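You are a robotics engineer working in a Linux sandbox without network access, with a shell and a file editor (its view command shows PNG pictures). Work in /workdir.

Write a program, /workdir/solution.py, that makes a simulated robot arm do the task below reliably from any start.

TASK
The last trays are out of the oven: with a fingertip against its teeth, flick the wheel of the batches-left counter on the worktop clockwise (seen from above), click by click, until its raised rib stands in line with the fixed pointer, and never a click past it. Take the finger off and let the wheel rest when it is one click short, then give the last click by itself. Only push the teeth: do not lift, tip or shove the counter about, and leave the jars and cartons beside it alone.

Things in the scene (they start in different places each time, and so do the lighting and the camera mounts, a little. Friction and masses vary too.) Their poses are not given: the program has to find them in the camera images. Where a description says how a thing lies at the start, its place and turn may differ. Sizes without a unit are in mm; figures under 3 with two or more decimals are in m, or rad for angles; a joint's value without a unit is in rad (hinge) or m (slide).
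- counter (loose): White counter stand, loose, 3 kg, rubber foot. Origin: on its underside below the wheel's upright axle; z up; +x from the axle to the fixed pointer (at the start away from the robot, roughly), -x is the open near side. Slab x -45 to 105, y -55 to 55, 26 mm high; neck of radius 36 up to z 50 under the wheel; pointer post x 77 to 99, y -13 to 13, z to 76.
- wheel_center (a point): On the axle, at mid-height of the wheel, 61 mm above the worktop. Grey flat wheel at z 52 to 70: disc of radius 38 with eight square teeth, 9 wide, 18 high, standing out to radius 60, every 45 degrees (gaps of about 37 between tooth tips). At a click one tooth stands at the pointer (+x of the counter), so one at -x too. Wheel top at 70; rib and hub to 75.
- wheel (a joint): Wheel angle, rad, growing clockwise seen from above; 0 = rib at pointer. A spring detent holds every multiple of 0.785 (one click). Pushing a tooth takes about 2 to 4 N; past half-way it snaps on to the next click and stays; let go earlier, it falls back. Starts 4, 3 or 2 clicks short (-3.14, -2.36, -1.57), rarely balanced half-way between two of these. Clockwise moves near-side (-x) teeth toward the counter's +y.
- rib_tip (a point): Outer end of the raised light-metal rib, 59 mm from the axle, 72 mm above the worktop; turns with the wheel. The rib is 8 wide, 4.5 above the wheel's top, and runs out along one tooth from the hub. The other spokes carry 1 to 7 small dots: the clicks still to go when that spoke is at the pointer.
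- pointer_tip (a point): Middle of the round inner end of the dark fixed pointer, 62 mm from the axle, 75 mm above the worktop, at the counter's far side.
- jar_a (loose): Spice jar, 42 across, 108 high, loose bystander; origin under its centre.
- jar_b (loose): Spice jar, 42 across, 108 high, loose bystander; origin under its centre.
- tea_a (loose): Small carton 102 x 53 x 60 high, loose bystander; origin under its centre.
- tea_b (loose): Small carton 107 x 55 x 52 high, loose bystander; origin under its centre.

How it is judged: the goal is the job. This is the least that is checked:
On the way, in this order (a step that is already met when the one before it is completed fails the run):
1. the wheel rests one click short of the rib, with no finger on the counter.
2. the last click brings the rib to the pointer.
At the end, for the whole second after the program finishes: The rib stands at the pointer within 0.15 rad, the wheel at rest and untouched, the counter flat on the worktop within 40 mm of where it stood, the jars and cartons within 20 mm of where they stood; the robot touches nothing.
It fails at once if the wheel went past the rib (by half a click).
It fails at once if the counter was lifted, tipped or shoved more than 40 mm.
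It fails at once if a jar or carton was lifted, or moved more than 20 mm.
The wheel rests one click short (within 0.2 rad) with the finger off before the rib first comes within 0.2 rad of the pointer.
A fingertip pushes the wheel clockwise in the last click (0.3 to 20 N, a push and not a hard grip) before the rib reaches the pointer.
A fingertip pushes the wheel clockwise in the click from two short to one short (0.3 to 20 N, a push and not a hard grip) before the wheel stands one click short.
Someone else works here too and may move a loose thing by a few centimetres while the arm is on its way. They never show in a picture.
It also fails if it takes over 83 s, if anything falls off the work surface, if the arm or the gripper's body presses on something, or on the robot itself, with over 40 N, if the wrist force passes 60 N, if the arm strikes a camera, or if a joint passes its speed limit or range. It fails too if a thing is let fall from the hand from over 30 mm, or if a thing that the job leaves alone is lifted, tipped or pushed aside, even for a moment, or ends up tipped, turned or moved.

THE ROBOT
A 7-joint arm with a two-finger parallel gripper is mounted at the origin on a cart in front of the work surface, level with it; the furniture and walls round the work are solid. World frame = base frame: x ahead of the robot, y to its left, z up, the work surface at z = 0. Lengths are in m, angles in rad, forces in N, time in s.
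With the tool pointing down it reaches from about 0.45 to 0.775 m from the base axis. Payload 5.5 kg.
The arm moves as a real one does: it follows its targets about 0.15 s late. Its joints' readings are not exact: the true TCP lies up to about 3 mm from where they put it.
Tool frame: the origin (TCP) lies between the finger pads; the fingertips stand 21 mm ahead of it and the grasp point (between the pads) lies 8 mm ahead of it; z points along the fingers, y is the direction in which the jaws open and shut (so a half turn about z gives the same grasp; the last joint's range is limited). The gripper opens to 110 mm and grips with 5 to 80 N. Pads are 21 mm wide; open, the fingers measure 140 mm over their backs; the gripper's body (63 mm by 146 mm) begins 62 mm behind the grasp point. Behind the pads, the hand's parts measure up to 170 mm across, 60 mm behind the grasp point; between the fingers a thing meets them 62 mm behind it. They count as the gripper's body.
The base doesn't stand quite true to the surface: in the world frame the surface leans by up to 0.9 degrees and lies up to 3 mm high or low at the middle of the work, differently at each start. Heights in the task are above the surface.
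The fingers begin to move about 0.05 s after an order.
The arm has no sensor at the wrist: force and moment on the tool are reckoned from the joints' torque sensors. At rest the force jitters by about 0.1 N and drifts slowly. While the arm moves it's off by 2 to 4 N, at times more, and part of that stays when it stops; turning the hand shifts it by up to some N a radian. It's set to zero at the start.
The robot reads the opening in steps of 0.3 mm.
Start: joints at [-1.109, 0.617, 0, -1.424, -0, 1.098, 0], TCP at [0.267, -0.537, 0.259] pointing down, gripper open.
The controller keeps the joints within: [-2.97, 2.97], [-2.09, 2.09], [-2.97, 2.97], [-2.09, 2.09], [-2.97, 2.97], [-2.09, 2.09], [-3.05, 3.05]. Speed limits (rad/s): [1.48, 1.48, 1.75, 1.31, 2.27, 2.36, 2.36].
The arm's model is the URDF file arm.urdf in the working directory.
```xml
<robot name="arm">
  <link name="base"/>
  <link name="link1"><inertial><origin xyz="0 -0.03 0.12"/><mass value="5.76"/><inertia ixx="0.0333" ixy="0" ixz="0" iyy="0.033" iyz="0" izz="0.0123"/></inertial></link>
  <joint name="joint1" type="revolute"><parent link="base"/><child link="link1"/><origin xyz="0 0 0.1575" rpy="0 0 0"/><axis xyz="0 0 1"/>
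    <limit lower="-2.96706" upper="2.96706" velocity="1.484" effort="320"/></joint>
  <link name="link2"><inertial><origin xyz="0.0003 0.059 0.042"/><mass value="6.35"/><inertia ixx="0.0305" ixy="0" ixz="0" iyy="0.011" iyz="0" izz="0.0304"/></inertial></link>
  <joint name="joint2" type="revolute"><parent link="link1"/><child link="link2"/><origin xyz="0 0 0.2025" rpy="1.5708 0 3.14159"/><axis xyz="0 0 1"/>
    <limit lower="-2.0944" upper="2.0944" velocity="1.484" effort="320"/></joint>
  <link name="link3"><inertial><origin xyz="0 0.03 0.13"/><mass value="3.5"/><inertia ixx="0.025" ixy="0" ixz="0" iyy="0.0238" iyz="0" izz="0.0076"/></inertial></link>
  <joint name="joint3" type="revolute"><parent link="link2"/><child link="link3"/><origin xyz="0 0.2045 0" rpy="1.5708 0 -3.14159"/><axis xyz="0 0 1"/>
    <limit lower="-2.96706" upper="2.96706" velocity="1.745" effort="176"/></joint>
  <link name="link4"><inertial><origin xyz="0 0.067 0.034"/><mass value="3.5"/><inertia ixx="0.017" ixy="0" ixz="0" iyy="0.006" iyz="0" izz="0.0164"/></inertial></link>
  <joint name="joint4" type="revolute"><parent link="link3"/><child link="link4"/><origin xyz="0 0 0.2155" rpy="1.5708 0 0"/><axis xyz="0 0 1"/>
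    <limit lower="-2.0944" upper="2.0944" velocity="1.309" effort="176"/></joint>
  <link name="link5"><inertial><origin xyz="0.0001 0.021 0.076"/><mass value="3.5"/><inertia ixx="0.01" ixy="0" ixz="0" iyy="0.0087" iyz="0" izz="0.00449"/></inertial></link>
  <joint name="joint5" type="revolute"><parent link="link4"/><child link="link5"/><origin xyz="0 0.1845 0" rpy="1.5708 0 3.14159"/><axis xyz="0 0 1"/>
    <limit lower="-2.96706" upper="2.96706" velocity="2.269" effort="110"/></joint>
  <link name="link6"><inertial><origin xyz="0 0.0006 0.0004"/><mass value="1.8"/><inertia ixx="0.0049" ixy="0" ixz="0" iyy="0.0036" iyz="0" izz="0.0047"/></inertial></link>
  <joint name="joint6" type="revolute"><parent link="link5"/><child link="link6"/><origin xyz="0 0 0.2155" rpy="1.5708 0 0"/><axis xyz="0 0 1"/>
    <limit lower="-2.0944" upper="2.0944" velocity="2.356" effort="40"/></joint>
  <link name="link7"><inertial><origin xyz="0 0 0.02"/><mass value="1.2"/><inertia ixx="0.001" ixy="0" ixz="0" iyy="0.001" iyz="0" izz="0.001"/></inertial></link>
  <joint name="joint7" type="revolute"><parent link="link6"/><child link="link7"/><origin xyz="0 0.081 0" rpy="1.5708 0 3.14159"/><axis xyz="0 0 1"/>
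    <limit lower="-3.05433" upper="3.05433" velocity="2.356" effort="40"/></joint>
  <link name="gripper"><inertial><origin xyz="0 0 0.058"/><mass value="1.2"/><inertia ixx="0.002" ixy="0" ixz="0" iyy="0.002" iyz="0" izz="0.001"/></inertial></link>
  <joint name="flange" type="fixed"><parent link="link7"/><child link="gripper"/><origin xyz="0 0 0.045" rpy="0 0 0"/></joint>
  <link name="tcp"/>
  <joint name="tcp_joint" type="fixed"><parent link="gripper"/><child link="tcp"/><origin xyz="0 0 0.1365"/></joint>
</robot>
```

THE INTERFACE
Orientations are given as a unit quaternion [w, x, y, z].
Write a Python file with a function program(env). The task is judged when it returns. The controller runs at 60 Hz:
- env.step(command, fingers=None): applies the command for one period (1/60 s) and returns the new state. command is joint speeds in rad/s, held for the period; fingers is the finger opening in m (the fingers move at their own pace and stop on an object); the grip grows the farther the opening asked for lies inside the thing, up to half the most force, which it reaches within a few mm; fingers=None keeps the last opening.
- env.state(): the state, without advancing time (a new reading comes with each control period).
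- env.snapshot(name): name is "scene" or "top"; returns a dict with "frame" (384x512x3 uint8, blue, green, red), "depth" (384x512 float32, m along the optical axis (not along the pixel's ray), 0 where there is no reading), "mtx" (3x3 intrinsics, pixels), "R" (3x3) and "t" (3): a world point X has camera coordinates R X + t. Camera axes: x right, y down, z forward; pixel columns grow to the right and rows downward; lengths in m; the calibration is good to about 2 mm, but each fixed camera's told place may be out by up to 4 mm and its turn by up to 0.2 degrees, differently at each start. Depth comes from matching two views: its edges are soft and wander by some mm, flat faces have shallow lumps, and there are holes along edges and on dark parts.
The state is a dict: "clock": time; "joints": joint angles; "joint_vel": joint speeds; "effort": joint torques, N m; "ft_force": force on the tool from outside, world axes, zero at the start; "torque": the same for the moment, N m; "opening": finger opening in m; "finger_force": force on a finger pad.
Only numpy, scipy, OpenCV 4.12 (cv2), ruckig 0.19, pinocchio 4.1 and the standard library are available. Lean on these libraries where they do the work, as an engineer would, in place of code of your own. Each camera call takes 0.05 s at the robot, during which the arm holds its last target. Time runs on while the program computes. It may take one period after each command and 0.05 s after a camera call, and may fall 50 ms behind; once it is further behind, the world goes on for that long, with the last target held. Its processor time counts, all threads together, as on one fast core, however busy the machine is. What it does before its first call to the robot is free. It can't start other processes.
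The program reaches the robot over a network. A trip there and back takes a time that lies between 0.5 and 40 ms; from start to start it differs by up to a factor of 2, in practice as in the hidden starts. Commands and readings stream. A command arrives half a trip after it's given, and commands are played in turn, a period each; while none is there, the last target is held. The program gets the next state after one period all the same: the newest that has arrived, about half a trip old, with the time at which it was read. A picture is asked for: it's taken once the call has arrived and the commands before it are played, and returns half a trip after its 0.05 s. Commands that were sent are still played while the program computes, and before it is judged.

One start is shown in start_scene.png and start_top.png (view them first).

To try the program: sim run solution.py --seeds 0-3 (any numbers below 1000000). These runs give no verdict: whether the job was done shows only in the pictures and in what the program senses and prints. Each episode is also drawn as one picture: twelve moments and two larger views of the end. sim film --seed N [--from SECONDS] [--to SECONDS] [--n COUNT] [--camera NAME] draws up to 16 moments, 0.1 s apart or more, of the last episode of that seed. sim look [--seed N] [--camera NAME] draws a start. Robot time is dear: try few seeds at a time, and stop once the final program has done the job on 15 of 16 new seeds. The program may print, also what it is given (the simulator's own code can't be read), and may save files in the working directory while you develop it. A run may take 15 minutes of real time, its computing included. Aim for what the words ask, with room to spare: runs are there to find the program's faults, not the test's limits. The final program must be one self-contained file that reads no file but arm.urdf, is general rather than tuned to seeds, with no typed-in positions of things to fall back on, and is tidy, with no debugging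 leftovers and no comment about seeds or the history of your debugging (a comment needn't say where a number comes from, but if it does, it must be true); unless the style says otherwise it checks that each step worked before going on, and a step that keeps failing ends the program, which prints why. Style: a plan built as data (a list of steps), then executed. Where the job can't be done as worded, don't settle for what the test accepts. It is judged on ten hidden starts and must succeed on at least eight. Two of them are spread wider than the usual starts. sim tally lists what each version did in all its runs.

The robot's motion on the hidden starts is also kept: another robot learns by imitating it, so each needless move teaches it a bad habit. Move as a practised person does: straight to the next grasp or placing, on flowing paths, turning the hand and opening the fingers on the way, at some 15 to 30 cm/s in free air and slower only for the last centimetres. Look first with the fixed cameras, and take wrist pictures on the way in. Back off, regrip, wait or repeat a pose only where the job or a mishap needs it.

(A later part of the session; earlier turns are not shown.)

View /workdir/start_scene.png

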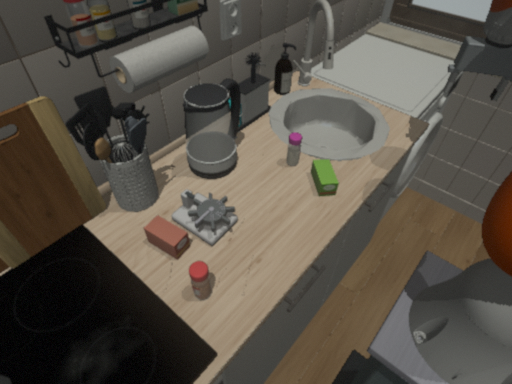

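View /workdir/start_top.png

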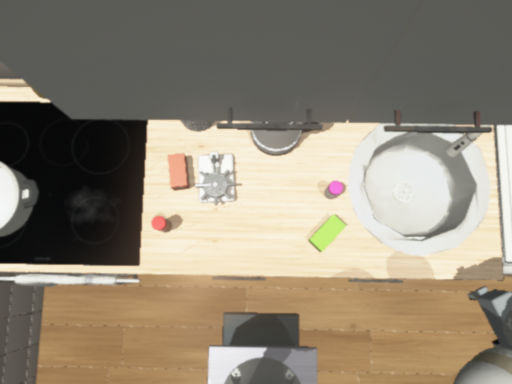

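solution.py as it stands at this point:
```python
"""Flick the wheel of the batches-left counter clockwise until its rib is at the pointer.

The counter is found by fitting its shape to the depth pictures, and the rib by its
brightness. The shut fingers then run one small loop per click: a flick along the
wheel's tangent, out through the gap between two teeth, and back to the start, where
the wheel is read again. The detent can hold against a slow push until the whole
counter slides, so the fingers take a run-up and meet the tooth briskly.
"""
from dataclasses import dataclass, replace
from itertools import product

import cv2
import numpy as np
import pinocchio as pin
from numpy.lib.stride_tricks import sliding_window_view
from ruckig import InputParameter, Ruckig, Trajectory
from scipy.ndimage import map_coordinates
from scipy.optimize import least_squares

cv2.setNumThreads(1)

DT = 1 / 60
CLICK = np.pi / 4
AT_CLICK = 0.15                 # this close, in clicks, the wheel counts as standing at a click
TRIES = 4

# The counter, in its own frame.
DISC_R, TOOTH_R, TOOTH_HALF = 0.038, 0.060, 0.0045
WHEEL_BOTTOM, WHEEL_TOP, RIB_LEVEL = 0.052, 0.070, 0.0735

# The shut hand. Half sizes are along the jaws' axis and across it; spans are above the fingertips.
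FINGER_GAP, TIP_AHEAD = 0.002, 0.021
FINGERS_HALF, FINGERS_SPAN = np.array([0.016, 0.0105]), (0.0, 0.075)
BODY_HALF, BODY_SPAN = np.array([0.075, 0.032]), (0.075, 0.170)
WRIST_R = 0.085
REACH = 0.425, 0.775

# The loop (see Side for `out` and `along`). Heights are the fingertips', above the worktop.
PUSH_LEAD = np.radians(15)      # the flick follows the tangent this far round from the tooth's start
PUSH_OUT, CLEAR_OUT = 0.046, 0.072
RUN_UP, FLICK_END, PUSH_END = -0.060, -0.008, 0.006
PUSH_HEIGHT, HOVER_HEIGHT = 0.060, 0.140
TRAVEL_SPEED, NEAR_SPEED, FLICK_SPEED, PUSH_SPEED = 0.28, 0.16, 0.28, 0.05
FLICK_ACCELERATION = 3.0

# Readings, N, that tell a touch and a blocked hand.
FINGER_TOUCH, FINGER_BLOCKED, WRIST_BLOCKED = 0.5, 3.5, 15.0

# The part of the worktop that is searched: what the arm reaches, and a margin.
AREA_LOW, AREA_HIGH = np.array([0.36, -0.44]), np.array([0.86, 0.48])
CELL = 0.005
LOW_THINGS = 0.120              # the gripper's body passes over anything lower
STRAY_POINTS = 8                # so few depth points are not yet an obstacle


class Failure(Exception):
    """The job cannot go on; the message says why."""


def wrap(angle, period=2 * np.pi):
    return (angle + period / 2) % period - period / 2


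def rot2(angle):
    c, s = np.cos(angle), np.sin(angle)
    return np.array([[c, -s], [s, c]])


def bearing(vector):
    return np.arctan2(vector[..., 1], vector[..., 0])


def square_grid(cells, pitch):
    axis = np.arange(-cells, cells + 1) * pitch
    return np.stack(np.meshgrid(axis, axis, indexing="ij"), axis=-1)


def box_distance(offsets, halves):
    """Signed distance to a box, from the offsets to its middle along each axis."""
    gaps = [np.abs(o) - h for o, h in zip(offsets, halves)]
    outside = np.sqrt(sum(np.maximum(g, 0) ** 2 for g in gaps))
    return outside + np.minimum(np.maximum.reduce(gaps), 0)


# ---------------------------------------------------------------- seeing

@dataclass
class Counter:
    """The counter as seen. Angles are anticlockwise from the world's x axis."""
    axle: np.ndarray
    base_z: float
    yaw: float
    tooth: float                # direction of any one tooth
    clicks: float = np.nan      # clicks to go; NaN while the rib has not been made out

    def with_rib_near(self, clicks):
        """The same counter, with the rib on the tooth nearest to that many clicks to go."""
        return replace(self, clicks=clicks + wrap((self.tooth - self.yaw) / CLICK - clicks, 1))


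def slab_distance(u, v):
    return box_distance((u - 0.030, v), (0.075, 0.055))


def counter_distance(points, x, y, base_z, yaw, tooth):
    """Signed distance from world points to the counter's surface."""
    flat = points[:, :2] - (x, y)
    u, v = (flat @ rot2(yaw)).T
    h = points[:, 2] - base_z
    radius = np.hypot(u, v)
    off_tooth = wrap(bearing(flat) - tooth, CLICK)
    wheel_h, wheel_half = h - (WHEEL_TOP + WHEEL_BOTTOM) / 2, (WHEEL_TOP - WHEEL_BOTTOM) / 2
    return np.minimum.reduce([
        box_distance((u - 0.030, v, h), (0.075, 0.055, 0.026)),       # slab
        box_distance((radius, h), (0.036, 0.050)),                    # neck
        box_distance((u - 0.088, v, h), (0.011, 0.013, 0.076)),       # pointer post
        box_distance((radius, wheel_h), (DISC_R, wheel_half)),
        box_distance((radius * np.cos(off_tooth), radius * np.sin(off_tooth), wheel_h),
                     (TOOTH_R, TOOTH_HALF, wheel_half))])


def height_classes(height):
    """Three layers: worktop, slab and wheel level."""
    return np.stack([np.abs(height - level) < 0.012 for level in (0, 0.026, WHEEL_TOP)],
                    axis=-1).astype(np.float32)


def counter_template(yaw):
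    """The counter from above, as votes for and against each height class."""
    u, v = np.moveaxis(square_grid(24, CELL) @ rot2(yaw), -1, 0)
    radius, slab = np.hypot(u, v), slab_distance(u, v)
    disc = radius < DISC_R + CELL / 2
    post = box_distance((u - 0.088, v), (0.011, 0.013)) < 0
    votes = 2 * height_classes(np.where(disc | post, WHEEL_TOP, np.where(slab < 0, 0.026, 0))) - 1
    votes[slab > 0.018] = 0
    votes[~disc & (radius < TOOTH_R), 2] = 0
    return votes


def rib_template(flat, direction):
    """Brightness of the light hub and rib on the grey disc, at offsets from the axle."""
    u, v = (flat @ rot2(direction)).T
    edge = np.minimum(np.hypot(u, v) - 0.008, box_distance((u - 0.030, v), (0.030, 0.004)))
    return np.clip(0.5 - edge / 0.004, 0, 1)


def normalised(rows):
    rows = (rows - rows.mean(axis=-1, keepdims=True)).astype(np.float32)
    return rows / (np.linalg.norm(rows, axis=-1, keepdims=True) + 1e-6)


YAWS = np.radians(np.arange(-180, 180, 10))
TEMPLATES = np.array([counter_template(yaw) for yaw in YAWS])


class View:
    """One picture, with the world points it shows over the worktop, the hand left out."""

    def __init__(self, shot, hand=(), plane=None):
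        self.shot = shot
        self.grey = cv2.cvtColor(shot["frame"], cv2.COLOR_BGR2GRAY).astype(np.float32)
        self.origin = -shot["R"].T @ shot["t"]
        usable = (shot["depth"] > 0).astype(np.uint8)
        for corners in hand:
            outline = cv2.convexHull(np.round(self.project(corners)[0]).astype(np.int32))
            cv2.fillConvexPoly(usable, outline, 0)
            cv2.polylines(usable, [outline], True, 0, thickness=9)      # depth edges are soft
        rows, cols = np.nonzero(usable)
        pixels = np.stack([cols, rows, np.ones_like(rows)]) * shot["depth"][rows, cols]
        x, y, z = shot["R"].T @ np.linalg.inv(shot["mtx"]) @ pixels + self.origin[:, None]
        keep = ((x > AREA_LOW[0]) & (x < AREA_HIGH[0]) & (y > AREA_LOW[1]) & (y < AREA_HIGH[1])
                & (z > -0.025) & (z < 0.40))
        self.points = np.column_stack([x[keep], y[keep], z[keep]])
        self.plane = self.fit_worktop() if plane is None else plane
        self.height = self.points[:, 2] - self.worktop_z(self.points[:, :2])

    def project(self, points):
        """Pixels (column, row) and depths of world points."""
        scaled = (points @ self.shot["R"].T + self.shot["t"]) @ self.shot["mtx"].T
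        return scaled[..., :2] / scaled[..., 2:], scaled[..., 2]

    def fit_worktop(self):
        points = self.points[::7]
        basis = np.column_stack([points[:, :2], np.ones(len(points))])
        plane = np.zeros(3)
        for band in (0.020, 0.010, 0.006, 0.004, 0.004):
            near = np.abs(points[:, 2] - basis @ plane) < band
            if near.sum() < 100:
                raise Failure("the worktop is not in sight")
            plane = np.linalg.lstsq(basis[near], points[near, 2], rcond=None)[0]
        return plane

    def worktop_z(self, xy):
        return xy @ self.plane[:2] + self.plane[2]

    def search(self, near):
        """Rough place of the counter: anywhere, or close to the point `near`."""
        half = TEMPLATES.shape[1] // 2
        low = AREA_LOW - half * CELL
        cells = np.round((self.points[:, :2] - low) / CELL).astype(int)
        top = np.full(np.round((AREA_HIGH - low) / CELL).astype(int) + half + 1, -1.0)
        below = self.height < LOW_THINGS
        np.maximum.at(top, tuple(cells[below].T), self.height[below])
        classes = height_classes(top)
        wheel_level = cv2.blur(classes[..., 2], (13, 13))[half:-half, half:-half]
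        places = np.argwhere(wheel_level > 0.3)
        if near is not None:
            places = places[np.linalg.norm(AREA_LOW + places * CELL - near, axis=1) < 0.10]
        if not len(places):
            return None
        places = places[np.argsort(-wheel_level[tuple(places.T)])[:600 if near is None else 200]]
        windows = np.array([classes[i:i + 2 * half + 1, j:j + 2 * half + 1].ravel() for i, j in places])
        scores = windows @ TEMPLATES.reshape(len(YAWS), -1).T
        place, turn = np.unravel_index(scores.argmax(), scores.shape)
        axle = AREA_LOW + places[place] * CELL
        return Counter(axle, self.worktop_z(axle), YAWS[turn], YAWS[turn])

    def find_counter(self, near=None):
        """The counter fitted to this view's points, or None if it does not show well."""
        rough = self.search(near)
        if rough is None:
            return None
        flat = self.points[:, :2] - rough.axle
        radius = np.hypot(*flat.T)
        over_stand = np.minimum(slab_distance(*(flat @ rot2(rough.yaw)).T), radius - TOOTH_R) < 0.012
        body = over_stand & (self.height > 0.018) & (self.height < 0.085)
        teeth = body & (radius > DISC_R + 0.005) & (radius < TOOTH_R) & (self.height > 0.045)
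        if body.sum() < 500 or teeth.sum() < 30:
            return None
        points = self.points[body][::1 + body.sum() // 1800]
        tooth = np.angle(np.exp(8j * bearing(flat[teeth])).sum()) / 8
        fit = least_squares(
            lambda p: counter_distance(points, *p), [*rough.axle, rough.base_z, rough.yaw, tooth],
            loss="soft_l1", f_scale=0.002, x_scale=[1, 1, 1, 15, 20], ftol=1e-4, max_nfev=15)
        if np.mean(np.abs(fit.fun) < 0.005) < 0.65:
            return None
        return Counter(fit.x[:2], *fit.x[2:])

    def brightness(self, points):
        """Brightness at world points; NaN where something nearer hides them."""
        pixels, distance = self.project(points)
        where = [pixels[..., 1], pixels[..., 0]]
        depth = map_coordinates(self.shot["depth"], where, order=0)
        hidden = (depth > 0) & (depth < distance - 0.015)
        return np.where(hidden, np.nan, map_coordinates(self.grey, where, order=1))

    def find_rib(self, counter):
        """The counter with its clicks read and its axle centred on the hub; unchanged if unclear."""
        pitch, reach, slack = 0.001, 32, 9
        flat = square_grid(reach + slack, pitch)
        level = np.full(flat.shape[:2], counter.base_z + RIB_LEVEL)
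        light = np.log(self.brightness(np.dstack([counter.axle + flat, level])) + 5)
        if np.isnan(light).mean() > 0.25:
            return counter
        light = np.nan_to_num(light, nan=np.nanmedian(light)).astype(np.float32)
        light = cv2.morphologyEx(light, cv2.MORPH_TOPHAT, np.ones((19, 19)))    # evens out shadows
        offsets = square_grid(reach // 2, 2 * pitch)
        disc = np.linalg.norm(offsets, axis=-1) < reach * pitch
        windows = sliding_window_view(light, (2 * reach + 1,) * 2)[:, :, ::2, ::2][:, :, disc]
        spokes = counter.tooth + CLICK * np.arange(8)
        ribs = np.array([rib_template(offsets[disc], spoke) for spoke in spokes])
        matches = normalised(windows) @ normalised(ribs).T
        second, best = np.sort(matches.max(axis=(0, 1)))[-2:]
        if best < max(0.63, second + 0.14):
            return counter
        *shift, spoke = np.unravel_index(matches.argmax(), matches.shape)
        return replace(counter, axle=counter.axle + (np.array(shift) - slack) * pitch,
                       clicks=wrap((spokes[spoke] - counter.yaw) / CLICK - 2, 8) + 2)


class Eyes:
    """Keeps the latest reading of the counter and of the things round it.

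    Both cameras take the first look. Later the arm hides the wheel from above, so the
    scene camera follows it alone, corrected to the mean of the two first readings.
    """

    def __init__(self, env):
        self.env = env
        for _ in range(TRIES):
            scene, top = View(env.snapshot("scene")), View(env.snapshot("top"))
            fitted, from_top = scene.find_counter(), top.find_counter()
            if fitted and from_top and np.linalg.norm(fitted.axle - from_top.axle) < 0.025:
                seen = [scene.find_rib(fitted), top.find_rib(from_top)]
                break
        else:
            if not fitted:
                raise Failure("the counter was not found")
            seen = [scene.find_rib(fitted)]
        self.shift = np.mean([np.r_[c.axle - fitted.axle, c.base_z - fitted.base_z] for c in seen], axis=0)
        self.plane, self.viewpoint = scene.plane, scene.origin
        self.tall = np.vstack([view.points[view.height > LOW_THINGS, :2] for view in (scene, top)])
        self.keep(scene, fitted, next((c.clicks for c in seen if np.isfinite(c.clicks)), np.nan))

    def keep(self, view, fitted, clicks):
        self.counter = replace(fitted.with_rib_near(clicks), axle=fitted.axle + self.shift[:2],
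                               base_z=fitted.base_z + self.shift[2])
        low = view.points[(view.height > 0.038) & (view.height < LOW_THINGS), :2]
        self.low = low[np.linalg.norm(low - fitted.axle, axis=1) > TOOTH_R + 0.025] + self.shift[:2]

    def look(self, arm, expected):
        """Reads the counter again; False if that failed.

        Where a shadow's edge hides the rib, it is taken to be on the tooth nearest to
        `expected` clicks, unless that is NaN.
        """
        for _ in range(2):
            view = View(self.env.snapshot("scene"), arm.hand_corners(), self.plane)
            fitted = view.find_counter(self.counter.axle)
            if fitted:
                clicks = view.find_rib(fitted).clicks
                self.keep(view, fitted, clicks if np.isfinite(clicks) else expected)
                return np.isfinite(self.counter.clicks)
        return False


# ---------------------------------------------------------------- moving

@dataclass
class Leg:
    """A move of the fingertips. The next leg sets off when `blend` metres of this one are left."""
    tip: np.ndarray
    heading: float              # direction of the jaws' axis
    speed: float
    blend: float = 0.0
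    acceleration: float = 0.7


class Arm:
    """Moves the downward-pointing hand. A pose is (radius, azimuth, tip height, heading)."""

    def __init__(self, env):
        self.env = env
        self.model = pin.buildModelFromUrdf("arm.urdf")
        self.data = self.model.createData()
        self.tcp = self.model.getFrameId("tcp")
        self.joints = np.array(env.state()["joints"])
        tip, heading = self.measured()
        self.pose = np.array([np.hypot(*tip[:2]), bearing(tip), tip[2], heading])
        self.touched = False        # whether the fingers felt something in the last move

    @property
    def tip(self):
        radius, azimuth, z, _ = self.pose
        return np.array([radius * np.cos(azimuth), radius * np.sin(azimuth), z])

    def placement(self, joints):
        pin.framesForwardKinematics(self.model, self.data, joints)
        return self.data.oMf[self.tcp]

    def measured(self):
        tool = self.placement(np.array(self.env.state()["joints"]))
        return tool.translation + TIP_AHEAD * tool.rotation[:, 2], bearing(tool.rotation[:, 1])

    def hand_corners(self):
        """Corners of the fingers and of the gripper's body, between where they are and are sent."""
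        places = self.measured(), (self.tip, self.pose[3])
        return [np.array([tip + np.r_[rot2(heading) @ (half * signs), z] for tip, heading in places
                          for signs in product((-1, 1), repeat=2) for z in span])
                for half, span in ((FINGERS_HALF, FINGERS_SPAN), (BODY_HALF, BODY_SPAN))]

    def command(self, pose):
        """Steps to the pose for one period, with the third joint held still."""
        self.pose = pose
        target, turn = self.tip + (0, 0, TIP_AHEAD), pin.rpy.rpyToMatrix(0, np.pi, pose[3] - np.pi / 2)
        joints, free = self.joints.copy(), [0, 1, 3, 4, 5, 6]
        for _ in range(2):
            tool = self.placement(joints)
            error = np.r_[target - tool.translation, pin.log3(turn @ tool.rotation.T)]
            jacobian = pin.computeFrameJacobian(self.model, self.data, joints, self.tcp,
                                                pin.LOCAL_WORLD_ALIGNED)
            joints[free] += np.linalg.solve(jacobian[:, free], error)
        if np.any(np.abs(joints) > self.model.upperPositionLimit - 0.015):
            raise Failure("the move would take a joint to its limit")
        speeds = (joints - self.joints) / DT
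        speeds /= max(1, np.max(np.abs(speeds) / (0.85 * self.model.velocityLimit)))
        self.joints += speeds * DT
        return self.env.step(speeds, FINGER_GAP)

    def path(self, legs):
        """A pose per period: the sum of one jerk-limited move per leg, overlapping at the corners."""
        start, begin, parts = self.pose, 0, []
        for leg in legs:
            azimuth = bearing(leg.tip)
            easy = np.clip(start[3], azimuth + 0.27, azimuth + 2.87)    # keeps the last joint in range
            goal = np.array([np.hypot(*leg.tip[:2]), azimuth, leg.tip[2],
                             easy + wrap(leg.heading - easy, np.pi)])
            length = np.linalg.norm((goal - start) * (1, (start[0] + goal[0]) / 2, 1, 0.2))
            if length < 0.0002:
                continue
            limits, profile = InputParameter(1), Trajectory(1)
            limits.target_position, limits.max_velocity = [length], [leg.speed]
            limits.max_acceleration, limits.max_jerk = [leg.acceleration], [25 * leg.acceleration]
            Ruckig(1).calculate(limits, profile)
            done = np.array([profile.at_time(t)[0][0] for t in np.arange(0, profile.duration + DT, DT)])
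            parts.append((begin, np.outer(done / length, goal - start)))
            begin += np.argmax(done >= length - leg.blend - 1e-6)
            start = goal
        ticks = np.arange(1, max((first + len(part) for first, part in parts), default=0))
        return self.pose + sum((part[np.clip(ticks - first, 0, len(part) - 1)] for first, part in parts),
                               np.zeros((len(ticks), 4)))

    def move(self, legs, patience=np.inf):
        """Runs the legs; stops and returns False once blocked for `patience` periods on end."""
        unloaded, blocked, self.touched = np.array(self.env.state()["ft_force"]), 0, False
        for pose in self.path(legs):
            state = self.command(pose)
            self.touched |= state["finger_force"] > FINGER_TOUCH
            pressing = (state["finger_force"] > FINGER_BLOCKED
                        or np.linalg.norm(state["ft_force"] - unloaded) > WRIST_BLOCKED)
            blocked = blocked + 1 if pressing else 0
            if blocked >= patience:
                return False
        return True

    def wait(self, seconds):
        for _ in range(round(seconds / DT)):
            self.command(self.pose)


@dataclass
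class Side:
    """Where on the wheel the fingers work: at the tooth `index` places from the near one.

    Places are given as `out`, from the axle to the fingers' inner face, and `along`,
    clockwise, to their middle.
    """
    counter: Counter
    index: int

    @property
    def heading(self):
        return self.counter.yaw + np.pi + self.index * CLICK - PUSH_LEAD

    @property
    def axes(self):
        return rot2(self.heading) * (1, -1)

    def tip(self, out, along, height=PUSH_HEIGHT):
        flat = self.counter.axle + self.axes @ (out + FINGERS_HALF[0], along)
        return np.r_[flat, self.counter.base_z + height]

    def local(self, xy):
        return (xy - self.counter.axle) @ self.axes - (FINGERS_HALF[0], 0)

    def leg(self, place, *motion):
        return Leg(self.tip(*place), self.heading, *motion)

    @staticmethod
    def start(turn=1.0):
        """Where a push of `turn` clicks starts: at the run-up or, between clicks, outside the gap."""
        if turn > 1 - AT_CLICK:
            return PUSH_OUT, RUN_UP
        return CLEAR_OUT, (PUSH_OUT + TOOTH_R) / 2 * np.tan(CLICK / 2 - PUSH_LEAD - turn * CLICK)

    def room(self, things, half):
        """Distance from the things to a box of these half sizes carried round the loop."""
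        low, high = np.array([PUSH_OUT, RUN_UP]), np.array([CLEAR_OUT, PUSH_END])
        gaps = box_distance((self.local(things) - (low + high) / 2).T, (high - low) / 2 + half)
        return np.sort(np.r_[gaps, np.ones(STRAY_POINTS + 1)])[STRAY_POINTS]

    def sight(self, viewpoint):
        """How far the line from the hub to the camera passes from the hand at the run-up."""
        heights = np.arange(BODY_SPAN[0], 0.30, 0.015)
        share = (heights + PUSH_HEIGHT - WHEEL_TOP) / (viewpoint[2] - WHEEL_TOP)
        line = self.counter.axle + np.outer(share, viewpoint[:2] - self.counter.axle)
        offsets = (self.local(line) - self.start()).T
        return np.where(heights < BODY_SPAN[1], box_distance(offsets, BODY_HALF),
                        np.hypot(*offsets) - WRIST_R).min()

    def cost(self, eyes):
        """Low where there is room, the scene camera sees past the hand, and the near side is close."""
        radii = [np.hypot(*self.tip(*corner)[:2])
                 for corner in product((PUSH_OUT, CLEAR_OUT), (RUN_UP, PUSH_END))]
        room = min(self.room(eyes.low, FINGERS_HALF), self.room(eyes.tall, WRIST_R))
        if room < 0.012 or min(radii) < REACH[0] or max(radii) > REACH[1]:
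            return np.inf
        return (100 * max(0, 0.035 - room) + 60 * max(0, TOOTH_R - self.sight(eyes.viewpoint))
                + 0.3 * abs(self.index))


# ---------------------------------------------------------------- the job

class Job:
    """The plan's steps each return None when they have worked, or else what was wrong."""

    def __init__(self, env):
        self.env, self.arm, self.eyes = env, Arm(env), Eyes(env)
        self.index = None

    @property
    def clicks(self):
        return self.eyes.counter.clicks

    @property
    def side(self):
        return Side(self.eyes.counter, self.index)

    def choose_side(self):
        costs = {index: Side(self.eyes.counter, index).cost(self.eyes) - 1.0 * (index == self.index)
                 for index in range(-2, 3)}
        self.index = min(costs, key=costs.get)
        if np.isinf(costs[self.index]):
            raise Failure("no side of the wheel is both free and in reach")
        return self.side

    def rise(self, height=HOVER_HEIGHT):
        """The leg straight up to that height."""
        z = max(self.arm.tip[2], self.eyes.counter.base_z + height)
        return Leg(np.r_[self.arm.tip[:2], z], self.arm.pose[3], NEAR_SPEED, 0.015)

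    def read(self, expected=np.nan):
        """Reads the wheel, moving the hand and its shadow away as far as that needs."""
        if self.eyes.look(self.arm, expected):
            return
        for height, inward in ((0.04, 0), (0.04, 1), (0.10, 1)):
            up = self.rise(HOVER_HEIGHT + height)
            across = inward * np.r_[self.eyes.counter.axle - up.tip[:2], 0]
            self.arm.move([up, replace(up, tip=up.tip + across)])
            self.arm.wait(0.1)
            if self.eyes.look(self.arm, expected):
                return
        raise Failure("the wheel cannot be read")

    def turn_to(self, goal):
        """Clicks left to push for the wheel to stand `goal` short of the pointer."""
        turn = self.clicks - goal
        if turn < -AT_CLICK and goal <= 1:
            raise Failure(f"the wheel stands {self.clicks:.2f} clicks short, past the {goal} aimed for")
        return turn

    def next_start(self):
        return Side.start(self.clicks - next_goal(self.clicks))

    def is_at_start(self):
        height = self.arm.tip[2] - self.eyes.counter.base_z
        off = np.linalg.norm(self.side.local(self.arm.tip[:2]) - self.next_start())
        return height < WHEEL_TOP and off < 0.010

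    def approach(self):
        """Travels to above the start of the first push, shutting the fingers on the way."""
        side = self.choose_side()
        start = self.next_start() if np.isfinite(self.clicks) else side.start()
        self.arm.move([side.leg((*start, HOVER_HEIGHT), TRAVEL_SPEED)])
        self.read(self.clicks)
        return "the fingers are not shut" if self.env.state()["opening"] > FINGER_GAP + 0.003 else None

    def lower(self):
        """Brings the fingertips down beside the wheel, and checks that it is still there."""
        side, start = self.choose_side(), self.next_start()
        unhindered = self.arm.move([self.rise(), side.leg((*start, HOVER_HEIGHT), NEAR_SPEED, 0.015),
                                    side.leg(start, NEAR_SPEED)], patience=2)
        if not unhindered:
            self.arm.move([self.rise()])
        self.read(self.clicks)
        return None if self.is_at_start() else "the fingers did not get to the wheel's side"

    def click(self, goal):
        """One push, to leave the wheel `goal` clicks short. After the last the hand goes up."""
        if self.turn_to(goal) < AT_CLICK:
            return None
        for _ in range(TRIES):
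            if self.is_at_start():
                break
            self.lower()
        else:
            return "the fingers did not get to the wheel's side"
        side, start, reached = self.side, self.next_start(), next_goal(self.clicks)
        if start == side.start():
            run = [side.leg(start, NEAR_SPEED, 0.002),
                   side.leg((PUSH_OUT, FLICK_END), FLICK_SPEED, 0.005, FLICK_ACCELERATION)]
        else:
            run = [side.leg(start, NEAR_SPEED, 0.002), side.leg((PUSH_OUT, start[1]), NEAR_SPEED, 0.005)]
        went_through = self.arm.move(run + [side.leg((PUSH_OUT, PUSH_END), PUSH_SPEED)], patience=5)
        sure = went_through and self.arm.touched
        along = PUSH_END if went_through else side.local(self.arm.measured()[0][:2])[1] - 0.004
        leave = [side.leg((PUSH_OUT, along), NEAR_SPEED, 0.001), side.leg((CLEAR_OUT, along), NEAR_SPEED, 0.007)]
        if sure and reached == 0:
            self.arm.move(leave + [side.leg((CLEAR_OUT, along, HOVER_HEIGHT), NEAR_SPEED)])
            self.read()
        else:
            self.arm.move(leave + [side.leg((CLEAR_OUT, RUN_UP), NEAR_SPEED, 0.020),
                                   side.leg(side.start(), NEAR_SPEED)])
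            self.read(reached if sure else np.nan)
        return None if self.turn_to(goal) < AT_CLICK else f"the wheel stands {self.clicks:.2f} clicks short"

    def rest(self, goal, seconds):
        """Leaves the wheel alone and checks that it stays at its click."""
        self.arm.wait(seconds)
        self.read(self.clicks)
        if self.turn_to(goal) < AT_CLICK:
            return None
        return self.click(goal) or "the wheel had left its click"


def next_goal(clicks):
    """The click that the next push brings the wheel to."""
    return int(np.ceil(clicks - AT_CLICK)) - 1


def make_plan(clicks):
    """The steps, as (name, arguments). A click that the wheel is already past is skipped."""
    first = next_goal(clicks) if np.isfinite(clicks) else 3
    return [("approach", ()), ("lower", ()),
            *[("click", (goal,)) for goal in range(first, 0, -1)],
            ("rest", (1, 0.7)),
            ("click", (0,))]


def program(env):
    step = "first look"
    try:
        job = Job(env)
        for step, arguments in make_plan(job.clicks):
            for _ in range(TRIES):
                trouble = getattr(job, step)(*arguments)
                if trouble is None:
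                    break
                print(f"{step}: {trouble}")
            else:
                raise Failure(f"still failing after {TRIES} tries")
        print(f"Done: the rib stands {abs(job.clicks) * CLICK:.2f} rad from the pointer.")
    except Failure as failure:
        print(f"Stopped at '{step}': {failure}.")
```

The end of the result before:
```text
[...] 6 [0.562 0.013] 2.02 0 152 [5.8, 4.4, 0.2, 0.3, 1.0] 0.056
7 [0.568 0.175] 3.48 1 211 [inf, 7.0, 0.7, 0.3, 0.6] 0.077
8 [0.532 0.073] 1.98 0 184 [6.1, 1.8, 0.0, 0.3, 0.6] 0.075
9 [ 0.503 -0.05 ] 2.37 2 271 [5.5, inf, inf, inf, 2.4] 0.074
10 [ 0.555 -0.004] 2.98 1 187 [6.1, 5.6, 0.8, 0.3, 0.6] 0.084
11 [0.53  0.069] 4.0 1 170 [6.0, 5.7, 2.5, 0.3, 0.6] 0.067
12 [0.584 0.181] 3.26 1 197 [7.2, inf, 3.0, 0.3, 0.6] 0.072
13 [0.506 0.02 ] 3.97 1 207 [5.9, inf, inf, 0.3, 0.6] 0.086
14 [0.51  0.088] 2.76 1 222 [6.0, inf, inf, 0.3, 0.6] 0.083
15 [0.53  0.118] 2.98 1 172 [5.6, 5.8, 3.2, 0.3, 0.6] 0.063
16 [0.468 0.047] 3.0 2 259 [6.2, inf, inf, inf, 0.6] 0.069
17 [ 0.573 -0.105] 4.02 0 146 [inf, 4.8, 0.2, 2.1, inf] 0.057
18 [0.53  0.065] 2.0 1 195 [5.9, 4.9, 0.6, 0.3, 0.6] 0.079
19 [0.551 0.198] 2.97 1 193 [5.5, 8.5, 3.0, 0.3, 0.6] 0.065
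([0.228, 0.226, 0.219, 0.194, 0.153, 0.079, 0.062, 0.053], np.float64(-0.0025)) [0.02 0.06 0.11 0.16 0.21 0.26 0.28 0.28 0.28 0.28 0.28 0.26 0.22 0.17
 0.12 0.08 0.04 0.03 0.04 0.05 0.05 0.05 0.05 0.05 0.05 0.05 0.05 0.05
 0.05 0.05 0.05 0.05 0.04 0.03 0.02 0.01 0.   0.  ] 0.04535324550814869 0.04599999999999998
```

```bash
cd /workdir; cat > mkdev.sh <<'X'
cat solution.py > dev.py
cat >> dev.py <<'E'

import pickle,time
_program=program
class Spy:
    def __init__(s,env): s.env=env;s.log=[];s.shots=[]
    def state(s): return s.env.state()
    def step(s,c,f=None):
        st=s.env.step(c,f);s.log.append(st);return st
    def snapshot(s,n):
        r=s.env.snapshot(n);s.shots.append((n,s.env.state(),r));return r
def program(env):
    spy=Spy(env);keep=Eyes.keep;mv=Arm.move;cs=Job.choose_side;fr=View.find_rib;sides=[];J=[]
    def f(self,c):
        r=fr(self,c);self.clear=np.isfinite(r.clicks);return r
    def k(self,view,c,n):
        keep(self,view,c,n);c=self.counter
        print('t=%.2f axle %s yaw %.1f clicks %.2f'%(env.state()['clock'],(c.axle*1e3).round(1),np.degrees(c.yaw),c.clicks),'' if view.clear else 'UNCLEAR')
    def m(self,legs,patience=np.inf):
        n=len(spy.log);r=mv(self,legs,patience);F=np.array([s['finger_force'] for s in spy.log[n:]])
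        if len(F) and (F.max()>.3 or not r):
            i=np.argmax(F>.3);tool=self.placement(spy.log[n+i]['joints']).translation
            print('      p%s'%patience,'ok' if r else 'BLOCKED','at',(J[0].side.local(tool[:2])*1e3).round(),F[i:i+9].round(1).tolist(),'max %.1f n %d'%(F.max(),(F>.3).sum()))
        return r
    def c(self):
        J[:]=[self];r=cs(self);print('      side',self.index,[round(float(Side(self.eyes.counter,i).cost(self.eyes)),1) for i in range(-2,3)]);sides.append(r.heading);return r
    Eyes.keep=k;Arm.move=m;Job.choose_side=c;View.find_rib=f
    _program(spy)
    name='data/q%d.pkl'%(time.time_ns()%10**9);pickle.dump((spy.log,spy.shots,sides),open(name,'wb'));print(name)
E
X
sh mkdev.sh; sim run dev.py --seeds 0-3
```

```text
seed 0: ran (9.52 s, 0.18 s of it while the program computed)
  peaks (forces smoothed over 0.04 s; joint_speed as a share of its limit): {'wrist_N': 3.57, 'joint_speed': 0.46}
  printed:
    t=0.23 axle [492.   26.5] yaw -18.9 clicks 2.00 
          side 2 [5.9, 4.9, inf, inf, 0.6]
    t=2.78 axle [491.6  25.9] yaw -17.5 clicks 1.97 
          side 2 [6.0, 4.7, inf, inf, 0.6]
    t=3.62 axle [491.6  25.6] yaw -17.1 clicks 1.97 
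          p5 ok at [ 45. -28.] [2.6, 1.4, 1.4, 0.9, 0.8, 1.0, 0.6, 1.1, 0.4] max 2.6 n 11
    t=5.45 axle [492.3  26.6] yaw -18.6 clicks 0.98 
    t=6.20 axle [491.7  28.1] yaw -20.1 clicks 0.98 
          p5 ok at [ 45. -32.] [2.5, 1.7, 1.0, 1.1, 1.2, 0.9, 0.6, 1.0, 0.5] max 2.5 n 10
    t=8.17 axle [492.6  26.2] yaw -18.6 clicks -0.02 
    Done: the rib stands 0.01 rad from the pointer.
    data/q549942589.pkl
seed 1: ran (13.7 s, 0.12 s of it while the program computed)
  peaks (forces smoothed over 0.04 s; joint_speed as a share of its limit): {'wrist_N': 3.66, 'joint_speed': 0.33}
  printed:
    t=0.23 axle [577.6  52.2] yaw 2.8 clicks 3.42 
          side 0 [5.9, 2.9, 0.0, 0.3, inf]
    t=3.23 axle [577.7  52.4] yaw 2.7 clicks 3.42 
          side 0 [5.9, 2.9, 0.0, 0.3, inf]
    t=4.06 axle [576.9  52.6] yaw 2.5 clicks 3.40 
    t=5.97 axle [578.1  53.1] yaw 1.8 clicks 3.02 
          p5 ok at [ 45. -36.] [2.5, 2.0, 1.4, 1.0, 0.7, 0.7, 1.0, 0.8, 0.5] max 2.5 n 10
    t=7.90 axle [577.9  52.8] yaw 2.7 clicks 1.99 
          p5 ok at [ 45. -32.] [2.1, 1.4, 1.6, 1.3, 1.4, 0.3, 0.3, 1.0, 0.0] max 2.1 n 7
    t=9.83 axle [577.9  52.7] yaw 3.5 clicks 0.95 
    t=10.58 axle [577.2  52.8] yaw 2.1 clicks 1.00 
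          p5 ok at [ 45. -32.] [2.1, 1.7, 2.5, 1.6, 0.8, 0.9, 0.7, 0.4, 0.2] max 2.5 n 8
    t=12.40 axle [577.6  53. ] yaw 2.6 clicks -0.01 
    Done: the rib stands 0.01 rad from the pointer.
    data/q462898735.pkl
seed 2: ran (11.39 s, 0.15 s of it while the program computed)
  peaks (forces smoothed over 0.04 s; joint_speed as a share of its limit): {'wrist_N': 13.95, 'joint_speed': 0.33}
  printed:
    t=0.20 axle [547.7  37.9] yaw -35.3 clicks 3.01 
          side 1 [inf, 5.7, 2.1, 0.3, 0.6]
    t=2.88 axle [547.6  37.7] yaw -35.4 clicks 3.01 
          side 1 [inf, 5.7, 2.1, 0.3, 0.6]
    t=3.72 axle [547.1  37.4] yaw -35.7 clicks 3.00 
          p5 ok at [ 45. -36.] [4.8, 1.5, 1.5, 1.0, 1.5, 1.4, 0.4, 0.4, 0.3] max 4.8 n 10
          pinf ok at [46.  5.] [0.4, 0.9, 1.2, 1.2, 1.1, 0.8, 0.4, 0.1, 0.0] max 1.2 n 7
    t=5.55 axle [547.5  38.2] yaw -35.7 clicks 2.04 
          p5 ok at [ 45. -36.] [7.3, 2.1, 1.7, 1.7, 1.5, 1.4, 1.3, 0.8, 0.1] max 7.3 n 8
          pinf ok at [46.  4.] [1.1, 1.7, 2.1, 2.2, 2.2, 2.1, 1.8, 0.7, 0.6] max 2.2 n 9
    t=7.39 axle [547.7  37.9] yaw -36.3 clicks 1.01 
    t=8.19 axle [548.4  39.2] yaw -37.4 clicks 1.05 
          p5 ok at [ 45. -40.] [3.0, 0.4, 1.6, 1.8, 1.3, 1.4, 1.1, 0.5, 0.2] max 3.0 n 11
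          pinf ok at [46.  2.] [3.4, 4.2, 4.9, 5.4, 5.8, 6.0, 5.7, 5.3, 5.3] max 6.0 n 17
    t=10.09 axle [548.   37.9] yaw -35.7 clicks 0.01 
    Done: the rib stands 0.00 rad from the pointer.
    data/q812354439.pkl
seed 3: ran (13.11 s, 0.05 s of it while the program computed)
  peaks (forces smoothed over 0.04 s; joint_speed as a share of its limit): {'wrist_N': 4.17, 'joint_speed': 0.33}
  printed:
    t=0.15 axle [528.8  41.3] yaw -10.3 clicks 3.99 
          side 1 [5.9, 4.4, inf, 0.3, 0.6]
    t=2.73 axle [529.1  41.8] yaw -11.3 clicks 4.00 
          side 1 [5.9, 4.5, inf, 0.3, 0.6]
    t=3.57 axle [528.5  41. ] yaw -10.1 clicks 3.96 
          p5 ok at [ 45. -28.] [6.3, 2.7, 1.7, 1.2, 0.5, 0.7, 0.8, 1.1, 0.6] max 6.3 n 12
    t=5.52 axle [528.8  42.1] yaw -11.3 clicks 2.99 
          p5 ok at [ 45. -32.] [2.1, 0.6, 1.8, 1.3, 1.3, 1.0, 1.3, 0.6, 0.3] max 2.1 n 10
    t=7.47 axle [529.   41.8] yaw -10.9 clicks 1.99 
          p5 ok at [ 45. -28.] [1.5, 1.5, 1.5, 1.3, 0.9, 0.6, 0.8, 0.9, 0.3] max 1.5 n 10
    t=9.30 axle [529.   42.1] yaw -11.4 clicks 0.99 
    t=10.06 axle [528.8  41.7] yaw -11.2 clicks 1.00 
          p5 ok at [ 45. -28.] [1.3, 2.8, 1.6, 1.2, 0.4, 0.5, 0.5, 0.4, 0.7] max 2.8 n 11
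    t=11.81 axle [528.6  42.2] yaw -11.8 clicks 0.00 
    Done: the rib stands 0.00 rad from the pointer.
    data/q419132925.pkl
seed 0 drawn, picture: /workdir/pics/film_35_0.png
seed 1 drawn, picture: /workdir/pics/film_35_1.png
seed 2 drawn, picture: /workdir/pics/film_35_2.png
seed 3 drawn, picture: /workdir/pics/film_35_3.png
4 run
```

```bash
cd /workdir; python - <<'E'
s=open('solution.py').read()
s=s.replace("RUN_UP, FLICK_END, PUSH_END = -0.060, -0.008, 0.006\n","RUN_UP, FLICK_END = -0.060, -0.008\nFOLLOW_END, PUSH_END = 0.002, 0.007     # a flicked wheel runs on by itself; a pushed one may not\n")
s=s.replace('''        if start == side.start():
            run = [side.leg(start, NEAR_SPEED, 0.002),
                   side.leg((PUSH_OUT, FLICK_END), FLICK_SPEED, 0.005, FLICK_ACCELERATION)]
        else:
            run = [side.leg(start, NEAR_SPEED, 0.002), side.leg((PUSH_OUT, start[1]), NEAR_SPEED, 0.005)]
        went_through = self.arm.move(run + [side.leg((PUSH_OUT, PUSH_END), PUSH_SPEED)], patience=5)
        sure = went_through and self.arm.touched
        along = PUSH_END if went_through else side.local(self.arm.measured()[0][:2])[1] - 0.004
''','''        if start == side.start():
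            lead_in, along = side.leg((PUSH_OUT, FLICK_END), FLICK_SPEED, 0.005, FLICK_ACCELERATION), FOLLOW_END
        else:
            lead_in, along = side.leg((PUSH_OUT, start[1]), NEAR_SPEED, 0.005), PUSH_END
        went_through = self.arm.move([side.leg(start, NEAR_SPEED, 0.002), lead_in,
                                      side.leg((PUSH_OUT, along), PUSH_SPEED)], patience=5)
        sure = went_through and self.arm.touched
        if not went_through:
            along = side.local(self.arm.measured()[0][:2])[1] - 0.004
''')
s=s.replace('''"the wheel had left its click"
''','''"the wheel had left its click"

    def withdraw(self):
        """Takes the hand up if it is still down beside the wheel."""
        if self.arm.tip[2] - self.eyes.counter.base_z < LOW_THINGS:
            self.arm.move([self.rise()])
''').replace('''("click", (0,))]''','''("click", (0,)),
            ("withdraw", ())]''')
open('solution.py','w').write(s)
E
sh mkdev.sh; sim run dev.py --seeds 5,7,9,12,14,16,17,19 | grep -v drawn
```

```text
seed 5: ran (14.93 s, 0.09 s of it while the program computed)
  peaks (forces smoothed over 0.04 s; joint_speed as a share of its limit): {'wrist_N': 5.11, 'joint_speed': 0.36}
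  printed:
    t=0.19 axle [529.4 149.4] yaw 16.6 clicks 3.96 
          side 0 [inf, 3.0, 0.0, 0.3, 0.9]
    t=3.26 axle [529.9 149.6] yaw 16.6 clicks 3.98 
          side 0 [inf, 3.0, 0.0, 0.3, 0.9]
    t=4.09 axle [529.6 149.9] yaw 15.8 clicks 4.00 
          p5 ok at [ 45. -32.] [3.0, 1.7, 1.6, 1.3, 1.1, 0.8, 0.7, 0.6, 0.7] max 3.0 n 11
    t=5.89 axle [529.6 149.8] yaw 16.6 clicks 2.98 
          p5 ok at [ 45. -32.] [0.9, 0.9, 1.6, 1.9, 0.8, 1.6, 1.1, 0.6, 0.7] max 1.9 n 10
          pinf ok at [46.  1.] [0.7, 0.2, 0.0, 0.0, 0.0, 0.0, 0.0, 0.0, 0.0] max 0.7 n 1
    t=7.69 axle [529.7 149.8] yaw 17.1 clicks 1.97 
          p5 ok at [ 45. -28.] [1.1, 1.3, 1.8, 1.3, 0.8, 0.8, 0.6, 0.4, 0.4] max 1.8 n 11
          pinf ok at [46.  1.] [2.7, 1.3, 0.5, 0.2, 0.0, 0.0, 0.0, 0.0, 0.0] max 2.7 n 3
    t=9.41 axle [530.2 150.4] yaw 17.0 clicks 0.99 
    t=10.17 axle [528.7 149.5] yaw 15.8 clicks 0.98 
          p5 ok at [ 45. -32.] [2.6, 0.5, 1.2, 1.3, 1.6, 1.7, 1.4, 0.9, 0.4] max 2.6 n 9
    t=11.97 axle [528.6 150.2] yaw 16.1 clicks nan UNCLEAR
    t=12.65 axle [529.5 149.8] yaw 16.8 clicks nan UNCLEAR
    t=13.63 axle [529.7 149.5] yaw 16.9 clicks -0.03 
    Done: the rib stands 0.02 rad from the pointer.
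    data/q989947793.pkl
seed 7: ran (14.28 s, 0.12 s of it while the program computed)
  peaks (forces smoothed over 0.04 s; joint_speed as a share of its limit): {'wrist_N': 4.85, 'joint_speed': 0.33}
  printed:
    t=0.23 axle [569.2 175. ] yaw 0.6 clicks 3.50 
          side 1 [inf, inf, 0.7, 0.3, 1.4]
    t=3.42 axle [568.6 174.9] yaw 0.9 clicks 3.53 
          side 1 [inf, inf, 0.7, 0.3, 1.4]
    t=4.26 axle [568.6 174.7] yaw 0.8 clicks 3.49 
          p5 ok at [ 48. -11.] [0.7, 0.1, 0.5, 0.1, 0.4, 0.0, 0.2, 0.1, 0.0] max 0.7 n 3
    t=6.28 axle [568.7 175.5] yaw 0.2 clicks 3.00 
          p5 ok at [ 45. -32.] [6.3, 1.8, 1.6, 1.5, 0.9, 1.1, 0.6, 0.5, 0.4] max 6.3 n 11
    t=8.06 axle [569.3 175.2] yaw 0.4 clicks 2.01 
          p5 ok at [ 46. -32.] [3.1, 1.5, 1.4, 1.0, 1.7, 0.6, 0.5, 0.9, 0.8] max 3.1 n 10
    t=9.78 axle [569.4 175.6] yaw -0.2 clicks 1.05 
    t=10.53 axle [568.9 175.2] yaw 1.3 clicks 0.99 
          p5 ok at [ 45. -32.] [2.8, 0.8, 1.1, 1.0, 1.7, 1.3, 1.5, 0.8, 0.3] max 2.8 n 10
          pinf ok at [46.  1.] [1.8, 0.6, 0.3, 0.0, 0.0, 0.0, 0.0, 0.0, 0.0] max 1.8 n 2
    t=12.30 axle [568.3 175. ] yaw 0.6 clicks nan UNCLEAR
    t=12.98 axle [568.5 176.1] yaw -0.5 clicks -0.01 
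    Done: the rib stands 0.01 rad from the pointer.
    data/q316600190.pkl
seed 9: ran (11.28 s, 0.14 s of it while the program computed)
  peaks (forces smoothed over 0.04 s; joint_speed as a share of its limit): {'wrist_N': 6.79, 'joint_speed': 0.55}
  printed:
    t=0.24 axle [503.2 -49.6] yaw 15.9 clicks 2.41 
          side 2 [5.6, inf, inf, inf, 2.5]
    t=2.67 axle [502.4 -49.4] yaw 16.2 clicks 2.40 
          side 2 [5.5, inf, inf, inf, 2.4]
    t=3.51 axle [502.6 -49.1] yaw 15.3 clicks 2.42 
          p5 ok at [47. -4.] [0.4, 0.0, 0.1, 0.0, 0.0, 0.0, 0.0, 0.0, 0.0] max 2.8 n 2
          pinf ok at [46.  4.] [3.3, 0.9, 0.4, 0.0, 0.0, 0.0, 0.0, 0.0, 0.0] max 3.3 n 3
    t=5.55 axle [503.7 -49.2] yaw 16.5 clicks 1.97 
          p5 ok at [ 46. -25.] [5.3, 1.9, 1.3, 2.5, 1.1, 0.7, 0.8, 1.2, 0.6] max 5.3 n 14
          pinf ok at [47.  1.] [1.4, 0.7, 0.7, 0.5, 0.3, 0.5, 0.6, 0.5, 0.5] max 1.4 n 13
    t=7.38 axle [503.2 -49.1] yaw 15.8 clicks 0.98 UNCLEAR
    t=8.13 axle [503.1 -48.5] yaw 14.2 clicks 1.01 
          p5 ok at [ 46. -28.] [2.9, 1.4, 3.5, 6.7, 1.2, 1.7, 1.2, 1.1, 0.6] max 6.7 n 11
          pinf ok at [46.  1.] [1.3, 1.2, 1.5, 1.4, 1.2, 1.0, 0.7, 0.8, 0.7] max 1.5 n 14
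    t=9.98 axle [503.8 -49.1] yaw 15.5 clicks -0.02 
    Done: the rib stands 0.01 rad from the pointer.
    data/q780320085.pkl
seed 12: ran (15.92 s, 0.26 s of it while the program computed)
  peaks (forces smoothed over 0.04 s; joint_speed as a share of its limit): {'wrist_N': 4.32, 'joint_speed': 0.33}
  printed:
    t=0.29 axle [584.2 180.4] yaw -14.5 clicks 3.31 
          side 1 [7.4, inf, 3.8, 0.3, 0.6]
    t=3.64 axle [584.1 180.2] yaw -14.2 clicks 3.29 
          side 1 [7.3, inf, inf, 0.3, 0.6]
    t=4.47 axle [584.7 181.2] yaw -14.7 clicks 3.28 
          pinf ok at [46.  6.] [0.4, 0.3, 0.2, 0.0, 0.0, 0.0, 0.0, 0.0, 0.0] max 0.4 n 2
    t=6.38 axle [584.7 180.7] yaw -14.6 clicks nan UNCLEAR
    t=7.56 axle [584.4 180.1] yaw -13.7 clicks 3.01 
          side 1 [7.1, inf, 3.7, 0.3, 0.6]
    t=8.69 axle [584.6 179.5] yaw -13.9 clicks 3.01 
          p5 ok at [ 45. -32.] [3.0, 1.6, 1.3, 1.5, 1.8, 1.1, 0.9, 0.3, 0.6] max 3.0 n 11
          pinf ok at [46.  0.] [0.5, 0.1, 0.0, 0.0, 0.0, 0.0, 0.0, 0.0, 0.0] max 0.5 n 1
    t=10.42 axle [584.8 180.7] yaw -13.9 clicks 2.02 UNCLEAR
          p5 ok at [ 45. -32.] [5.2, 2.6, 2.0, 1.3, 0.6, 0.6, 0.5, 0.6, 0.2] max 5.2 n 10
    t=12.13 axle [584.6 180.8] yaw -13.9 clicks 1.02 UNCLEAR
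    t=12.88 axle [584.1 180.5] yaw -13.5 clicks 1.00 
          p5 ok at [ 45. -32.] [2.8, 1.2, 1.5, 0.9, 0.6, 0.5, 0.5, 0.4, 0.4] max 2.8 n 10
    t=14.55 axle [584.4 180.7] yaw -15.0 clicks 0.03 
    Done: the rib stands 0.02 rad from the pointer.
    data/q721559229.pkl
seed 14: ran (11.55 s, 0.19 s of it while the program computed)
  peaks (forces smoothed over 0.04 s; joint_speed as a share of its limit): {'wrist_N': 7.64, 'joint_speed': 0.34}
  printed:
    t=0.23 axle [510.5  88.6] yaw 12.2 clicks 2.72 
          side 1 [6.0, inf, inf, 0.3, 0.6]
    t=2.97 axle [510.3  89. ] yaw 12.0 clicks 2.74 
          side 1 [6.1, inf, inf, 0.3, 0.6]
    t=3.80 axle [509.9  88.9] yaw 11.7 clicks 2.74 
          p5 ok at [ 49. -24.] [0.3, 1.4, 1.1, 0.6, 1.2, 0.9, 0.4, 0.8, 0.4] max 1.7 n 17
          pinf ok at [46.  4.] [1.1, 1.9, 2.5, 2.9, 3.2, 3.3, 3.3, 3.1, 2.8] max 3.3 n 13
    t=6.05 axle [509.7  88.8] yaw 12.0 clicks 2.00 
          p5 ok at [ 45. -35.] [2.5, 1.7, 1.6, 1.4, 1.8, 0.6, 0.9, 1.0, 0.5] max 2.5 n 10
    t=7.77 axle [510.4  88.5] yaw 12.5 clicks 0.98 
    t=8.52 axle [510.3  88.7] yaw 11.7 clicks 1.02 
          p5 ok at [ 45. -35.] [1.5, 0.8, 1.1, 1.1, 1.1, 1.8, 1.2, 0.6, 0.2] max 1.8 n 9
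    t=10.19 axle [511.   88.8] yaw 12.5 clicks 0.01 
    Done: the rib stands 0.01 rad from the pointer.
    data/q417894466.pkl
seed 16: ran (10.98 s, 0.14 s of it while the program computed)
  peaks (forces smoothed over 0.04 s; joint_speed as a share of its limit): {'wrist_N': 5.02, 'joint_speed': 0.52}
  printed:
    t=0.24 axle [467.4  47. ] yaw 3.3 clicks 3.00 
          side 2 [6.2, inf, inf, inf, 0.6]
    t=2.99 axle [467.5  46.8] yaw 3.9 clicks 2.97 
          side 2 [6.2, inf, inf, inf, 0.6]
    t=3.83 axle [467.6  47.1] yaw 3.7 clicks 3.00 
          p5 ok at [ 46. -28.] [1.9, 1.3, 1.1, 1.6, 1.0, 1.2, 1.0, 0.8, 0.7] max 1.9 n 10
          pinf ok at [46.  1.] [4.3, 1.1, 0.9, 0.6, 0.4, 0.2, 0.0, 0.0, 0.0] max 4.3 n 5
    t=5.54 axle [468.7  47.1] yaw 4.0 clicks 2.02 
          p5 ok at [ 46. -28.] [6.4, 2.1, 1.4, 1.3, 0.8, 1.6, 1.3, 0.8, 0.6] max 6.4 n 12
          pinf ok at [46.  1.] [0.8, 0.9, 1.0, 0.9, 0.9, 0.9, 0.9, 0.9, 0.7] max 1.0 n 9
    t=7.26 axle [467.5  47.3] yaw 3.4 clicks 1.00 
    t=8.02 axle [468.1  47. ] yaw 3.7 clicks 0.99 
          p5 ok at [ 46. -28.] [2.3, 1.5, 1.5, 1.1, 1.0, 1.0, 0.5, 0.6, 0.4] max 2.3 n 10
          pinf ok at [46.  1.] [3.5, 4.8, 2.2, 1.0, 1.0, 0.9, 0.5, 0.2, 0.1] max 4.8 n 7
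    t=9.68 axle [467.9  47.5] yaw 3.1 clicks 0.03 
    Done: the rib stands 0.02 rad from the pointer.
    data/q965134789.pkl
seed 17: ran (12.56 s, 0.27 s of it while the program computed)
  peaks (forces smoothed over 0.04 s; joint_speed as a share of its limit): {'wrist_N': 5.56, 'joint_speed': 0.42}
  printed:
    t=0.30 axle [ 572.1 -104.3] yaw -19.7 clicks 4.01 
          side 0 [inf, 4.9, 0.3, 2.1, inf]
    t=2.73 axle [ 571.7 -104.5] yaw -19.2 clicks 4.00 
          side 0 [inf, 4.8, 0.2, 2.2, inf]
    t=3.57 axle [ 571.8 -104.5] yaw -18.7 clicks 3.97 
          p5 ok at [ 45. -29.] [2.4, 1.1, 2.2, 1.2, 0.9, 0.7, 0.4, 0.5, 0.5] max 2.4 n 10
    t=5.33 axle [ 571.8 -104.6] yaw -18.8 clicks 2.99 
          p5 ok at [ 45. -29.] [2.5, 1.1, 2.2, 1.2, 1.1, 0.7, 0.4, 0.5, 0.6] max 2.5 n 10
    t=7.12 axle [ 571.7 -104.4] yaw -18.8 clicks 1.98 
          p5 ok at [ 45. -29.] [3.7, 2.3, 1.4, 2.0, 1.5, 1.0, 1.0, 0.2, 0.3] max 3.7 n 9
    t=8.83 axle [ 572.2 -103.9] yaw -19.9 clicks 1.01 
    t=9.59 axle [ 571.3 -103.4] yaw -18.7 clicks 0.94 
          p5 ok at [ 45. -32.] [1.1, 1.9, 1.4, 1.3, 1.7, 1.4, 1.2, 0.6, 0.7] max 1.9 n 10
    t=11.26 axle [ 572.2 -103.1] yaw -19.9 clicks -0.00 
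    Done: the rib stands 0.00 rad from the pointer.
    data/q538414131.pkl
seed 19: ran (11.81 s, 0.07 s of it while the program computed)
  peaks (forces smoothed over 0.04 s; joint_speed as a share of its limit): {'wrist_N': 4.7, 'joint_speed': 0.33}
  printed:
    t=0.17 axle [551.6 197.6] yaw -18.0 clicks 3.00 
          side 1 [5.7, inf, 3.0, 0.3, 0.6]
    t=3.42 axle [551.2 199. ] yaw -18.4 clicks 3.03 
          side 1 [5.6, 8.8, 3.1, 0.3, 0.6]
    t=4.25 axle [552.  196.8] yaw -17.1 clicks 2.97 
          p5 ok at [ 45. -32.] [4.3, 1.7, 1.5, 1.2, 0.8, 1.0, 1.1, 0.2, 0.5] max 4.3 n 9
    t=6.12 axle [552.2 198.2] yaw -19.3 clicks 2.05 UNCLEAR
          p5 ok at [ 45. -36.] [3.0, 1.6, 1.2, 1.9, 0.7, 1.0, 1.0, 0.9, 0.1] max 3.0 n 9
    t=8.03 axle [551.7 198.4] yaw -18.2 clicks 1.00 
    t=8.78 axle [551.4 198.4] yaw -18.5 clicks 1.02 
          p5 ok at [ 45. -36.] [2.6, 1.5, 1.3, 1.2, 0.7, 1.3, 0.7, 0.3, 0.5] max 2.6 n 9
    t=10.51 axle [551.9 198.4] yaw -18.6 clicks 0.00 
    Done: the rib stands 0.00 rad from the pointer.
    data/q238563231.pkl
8 run
```

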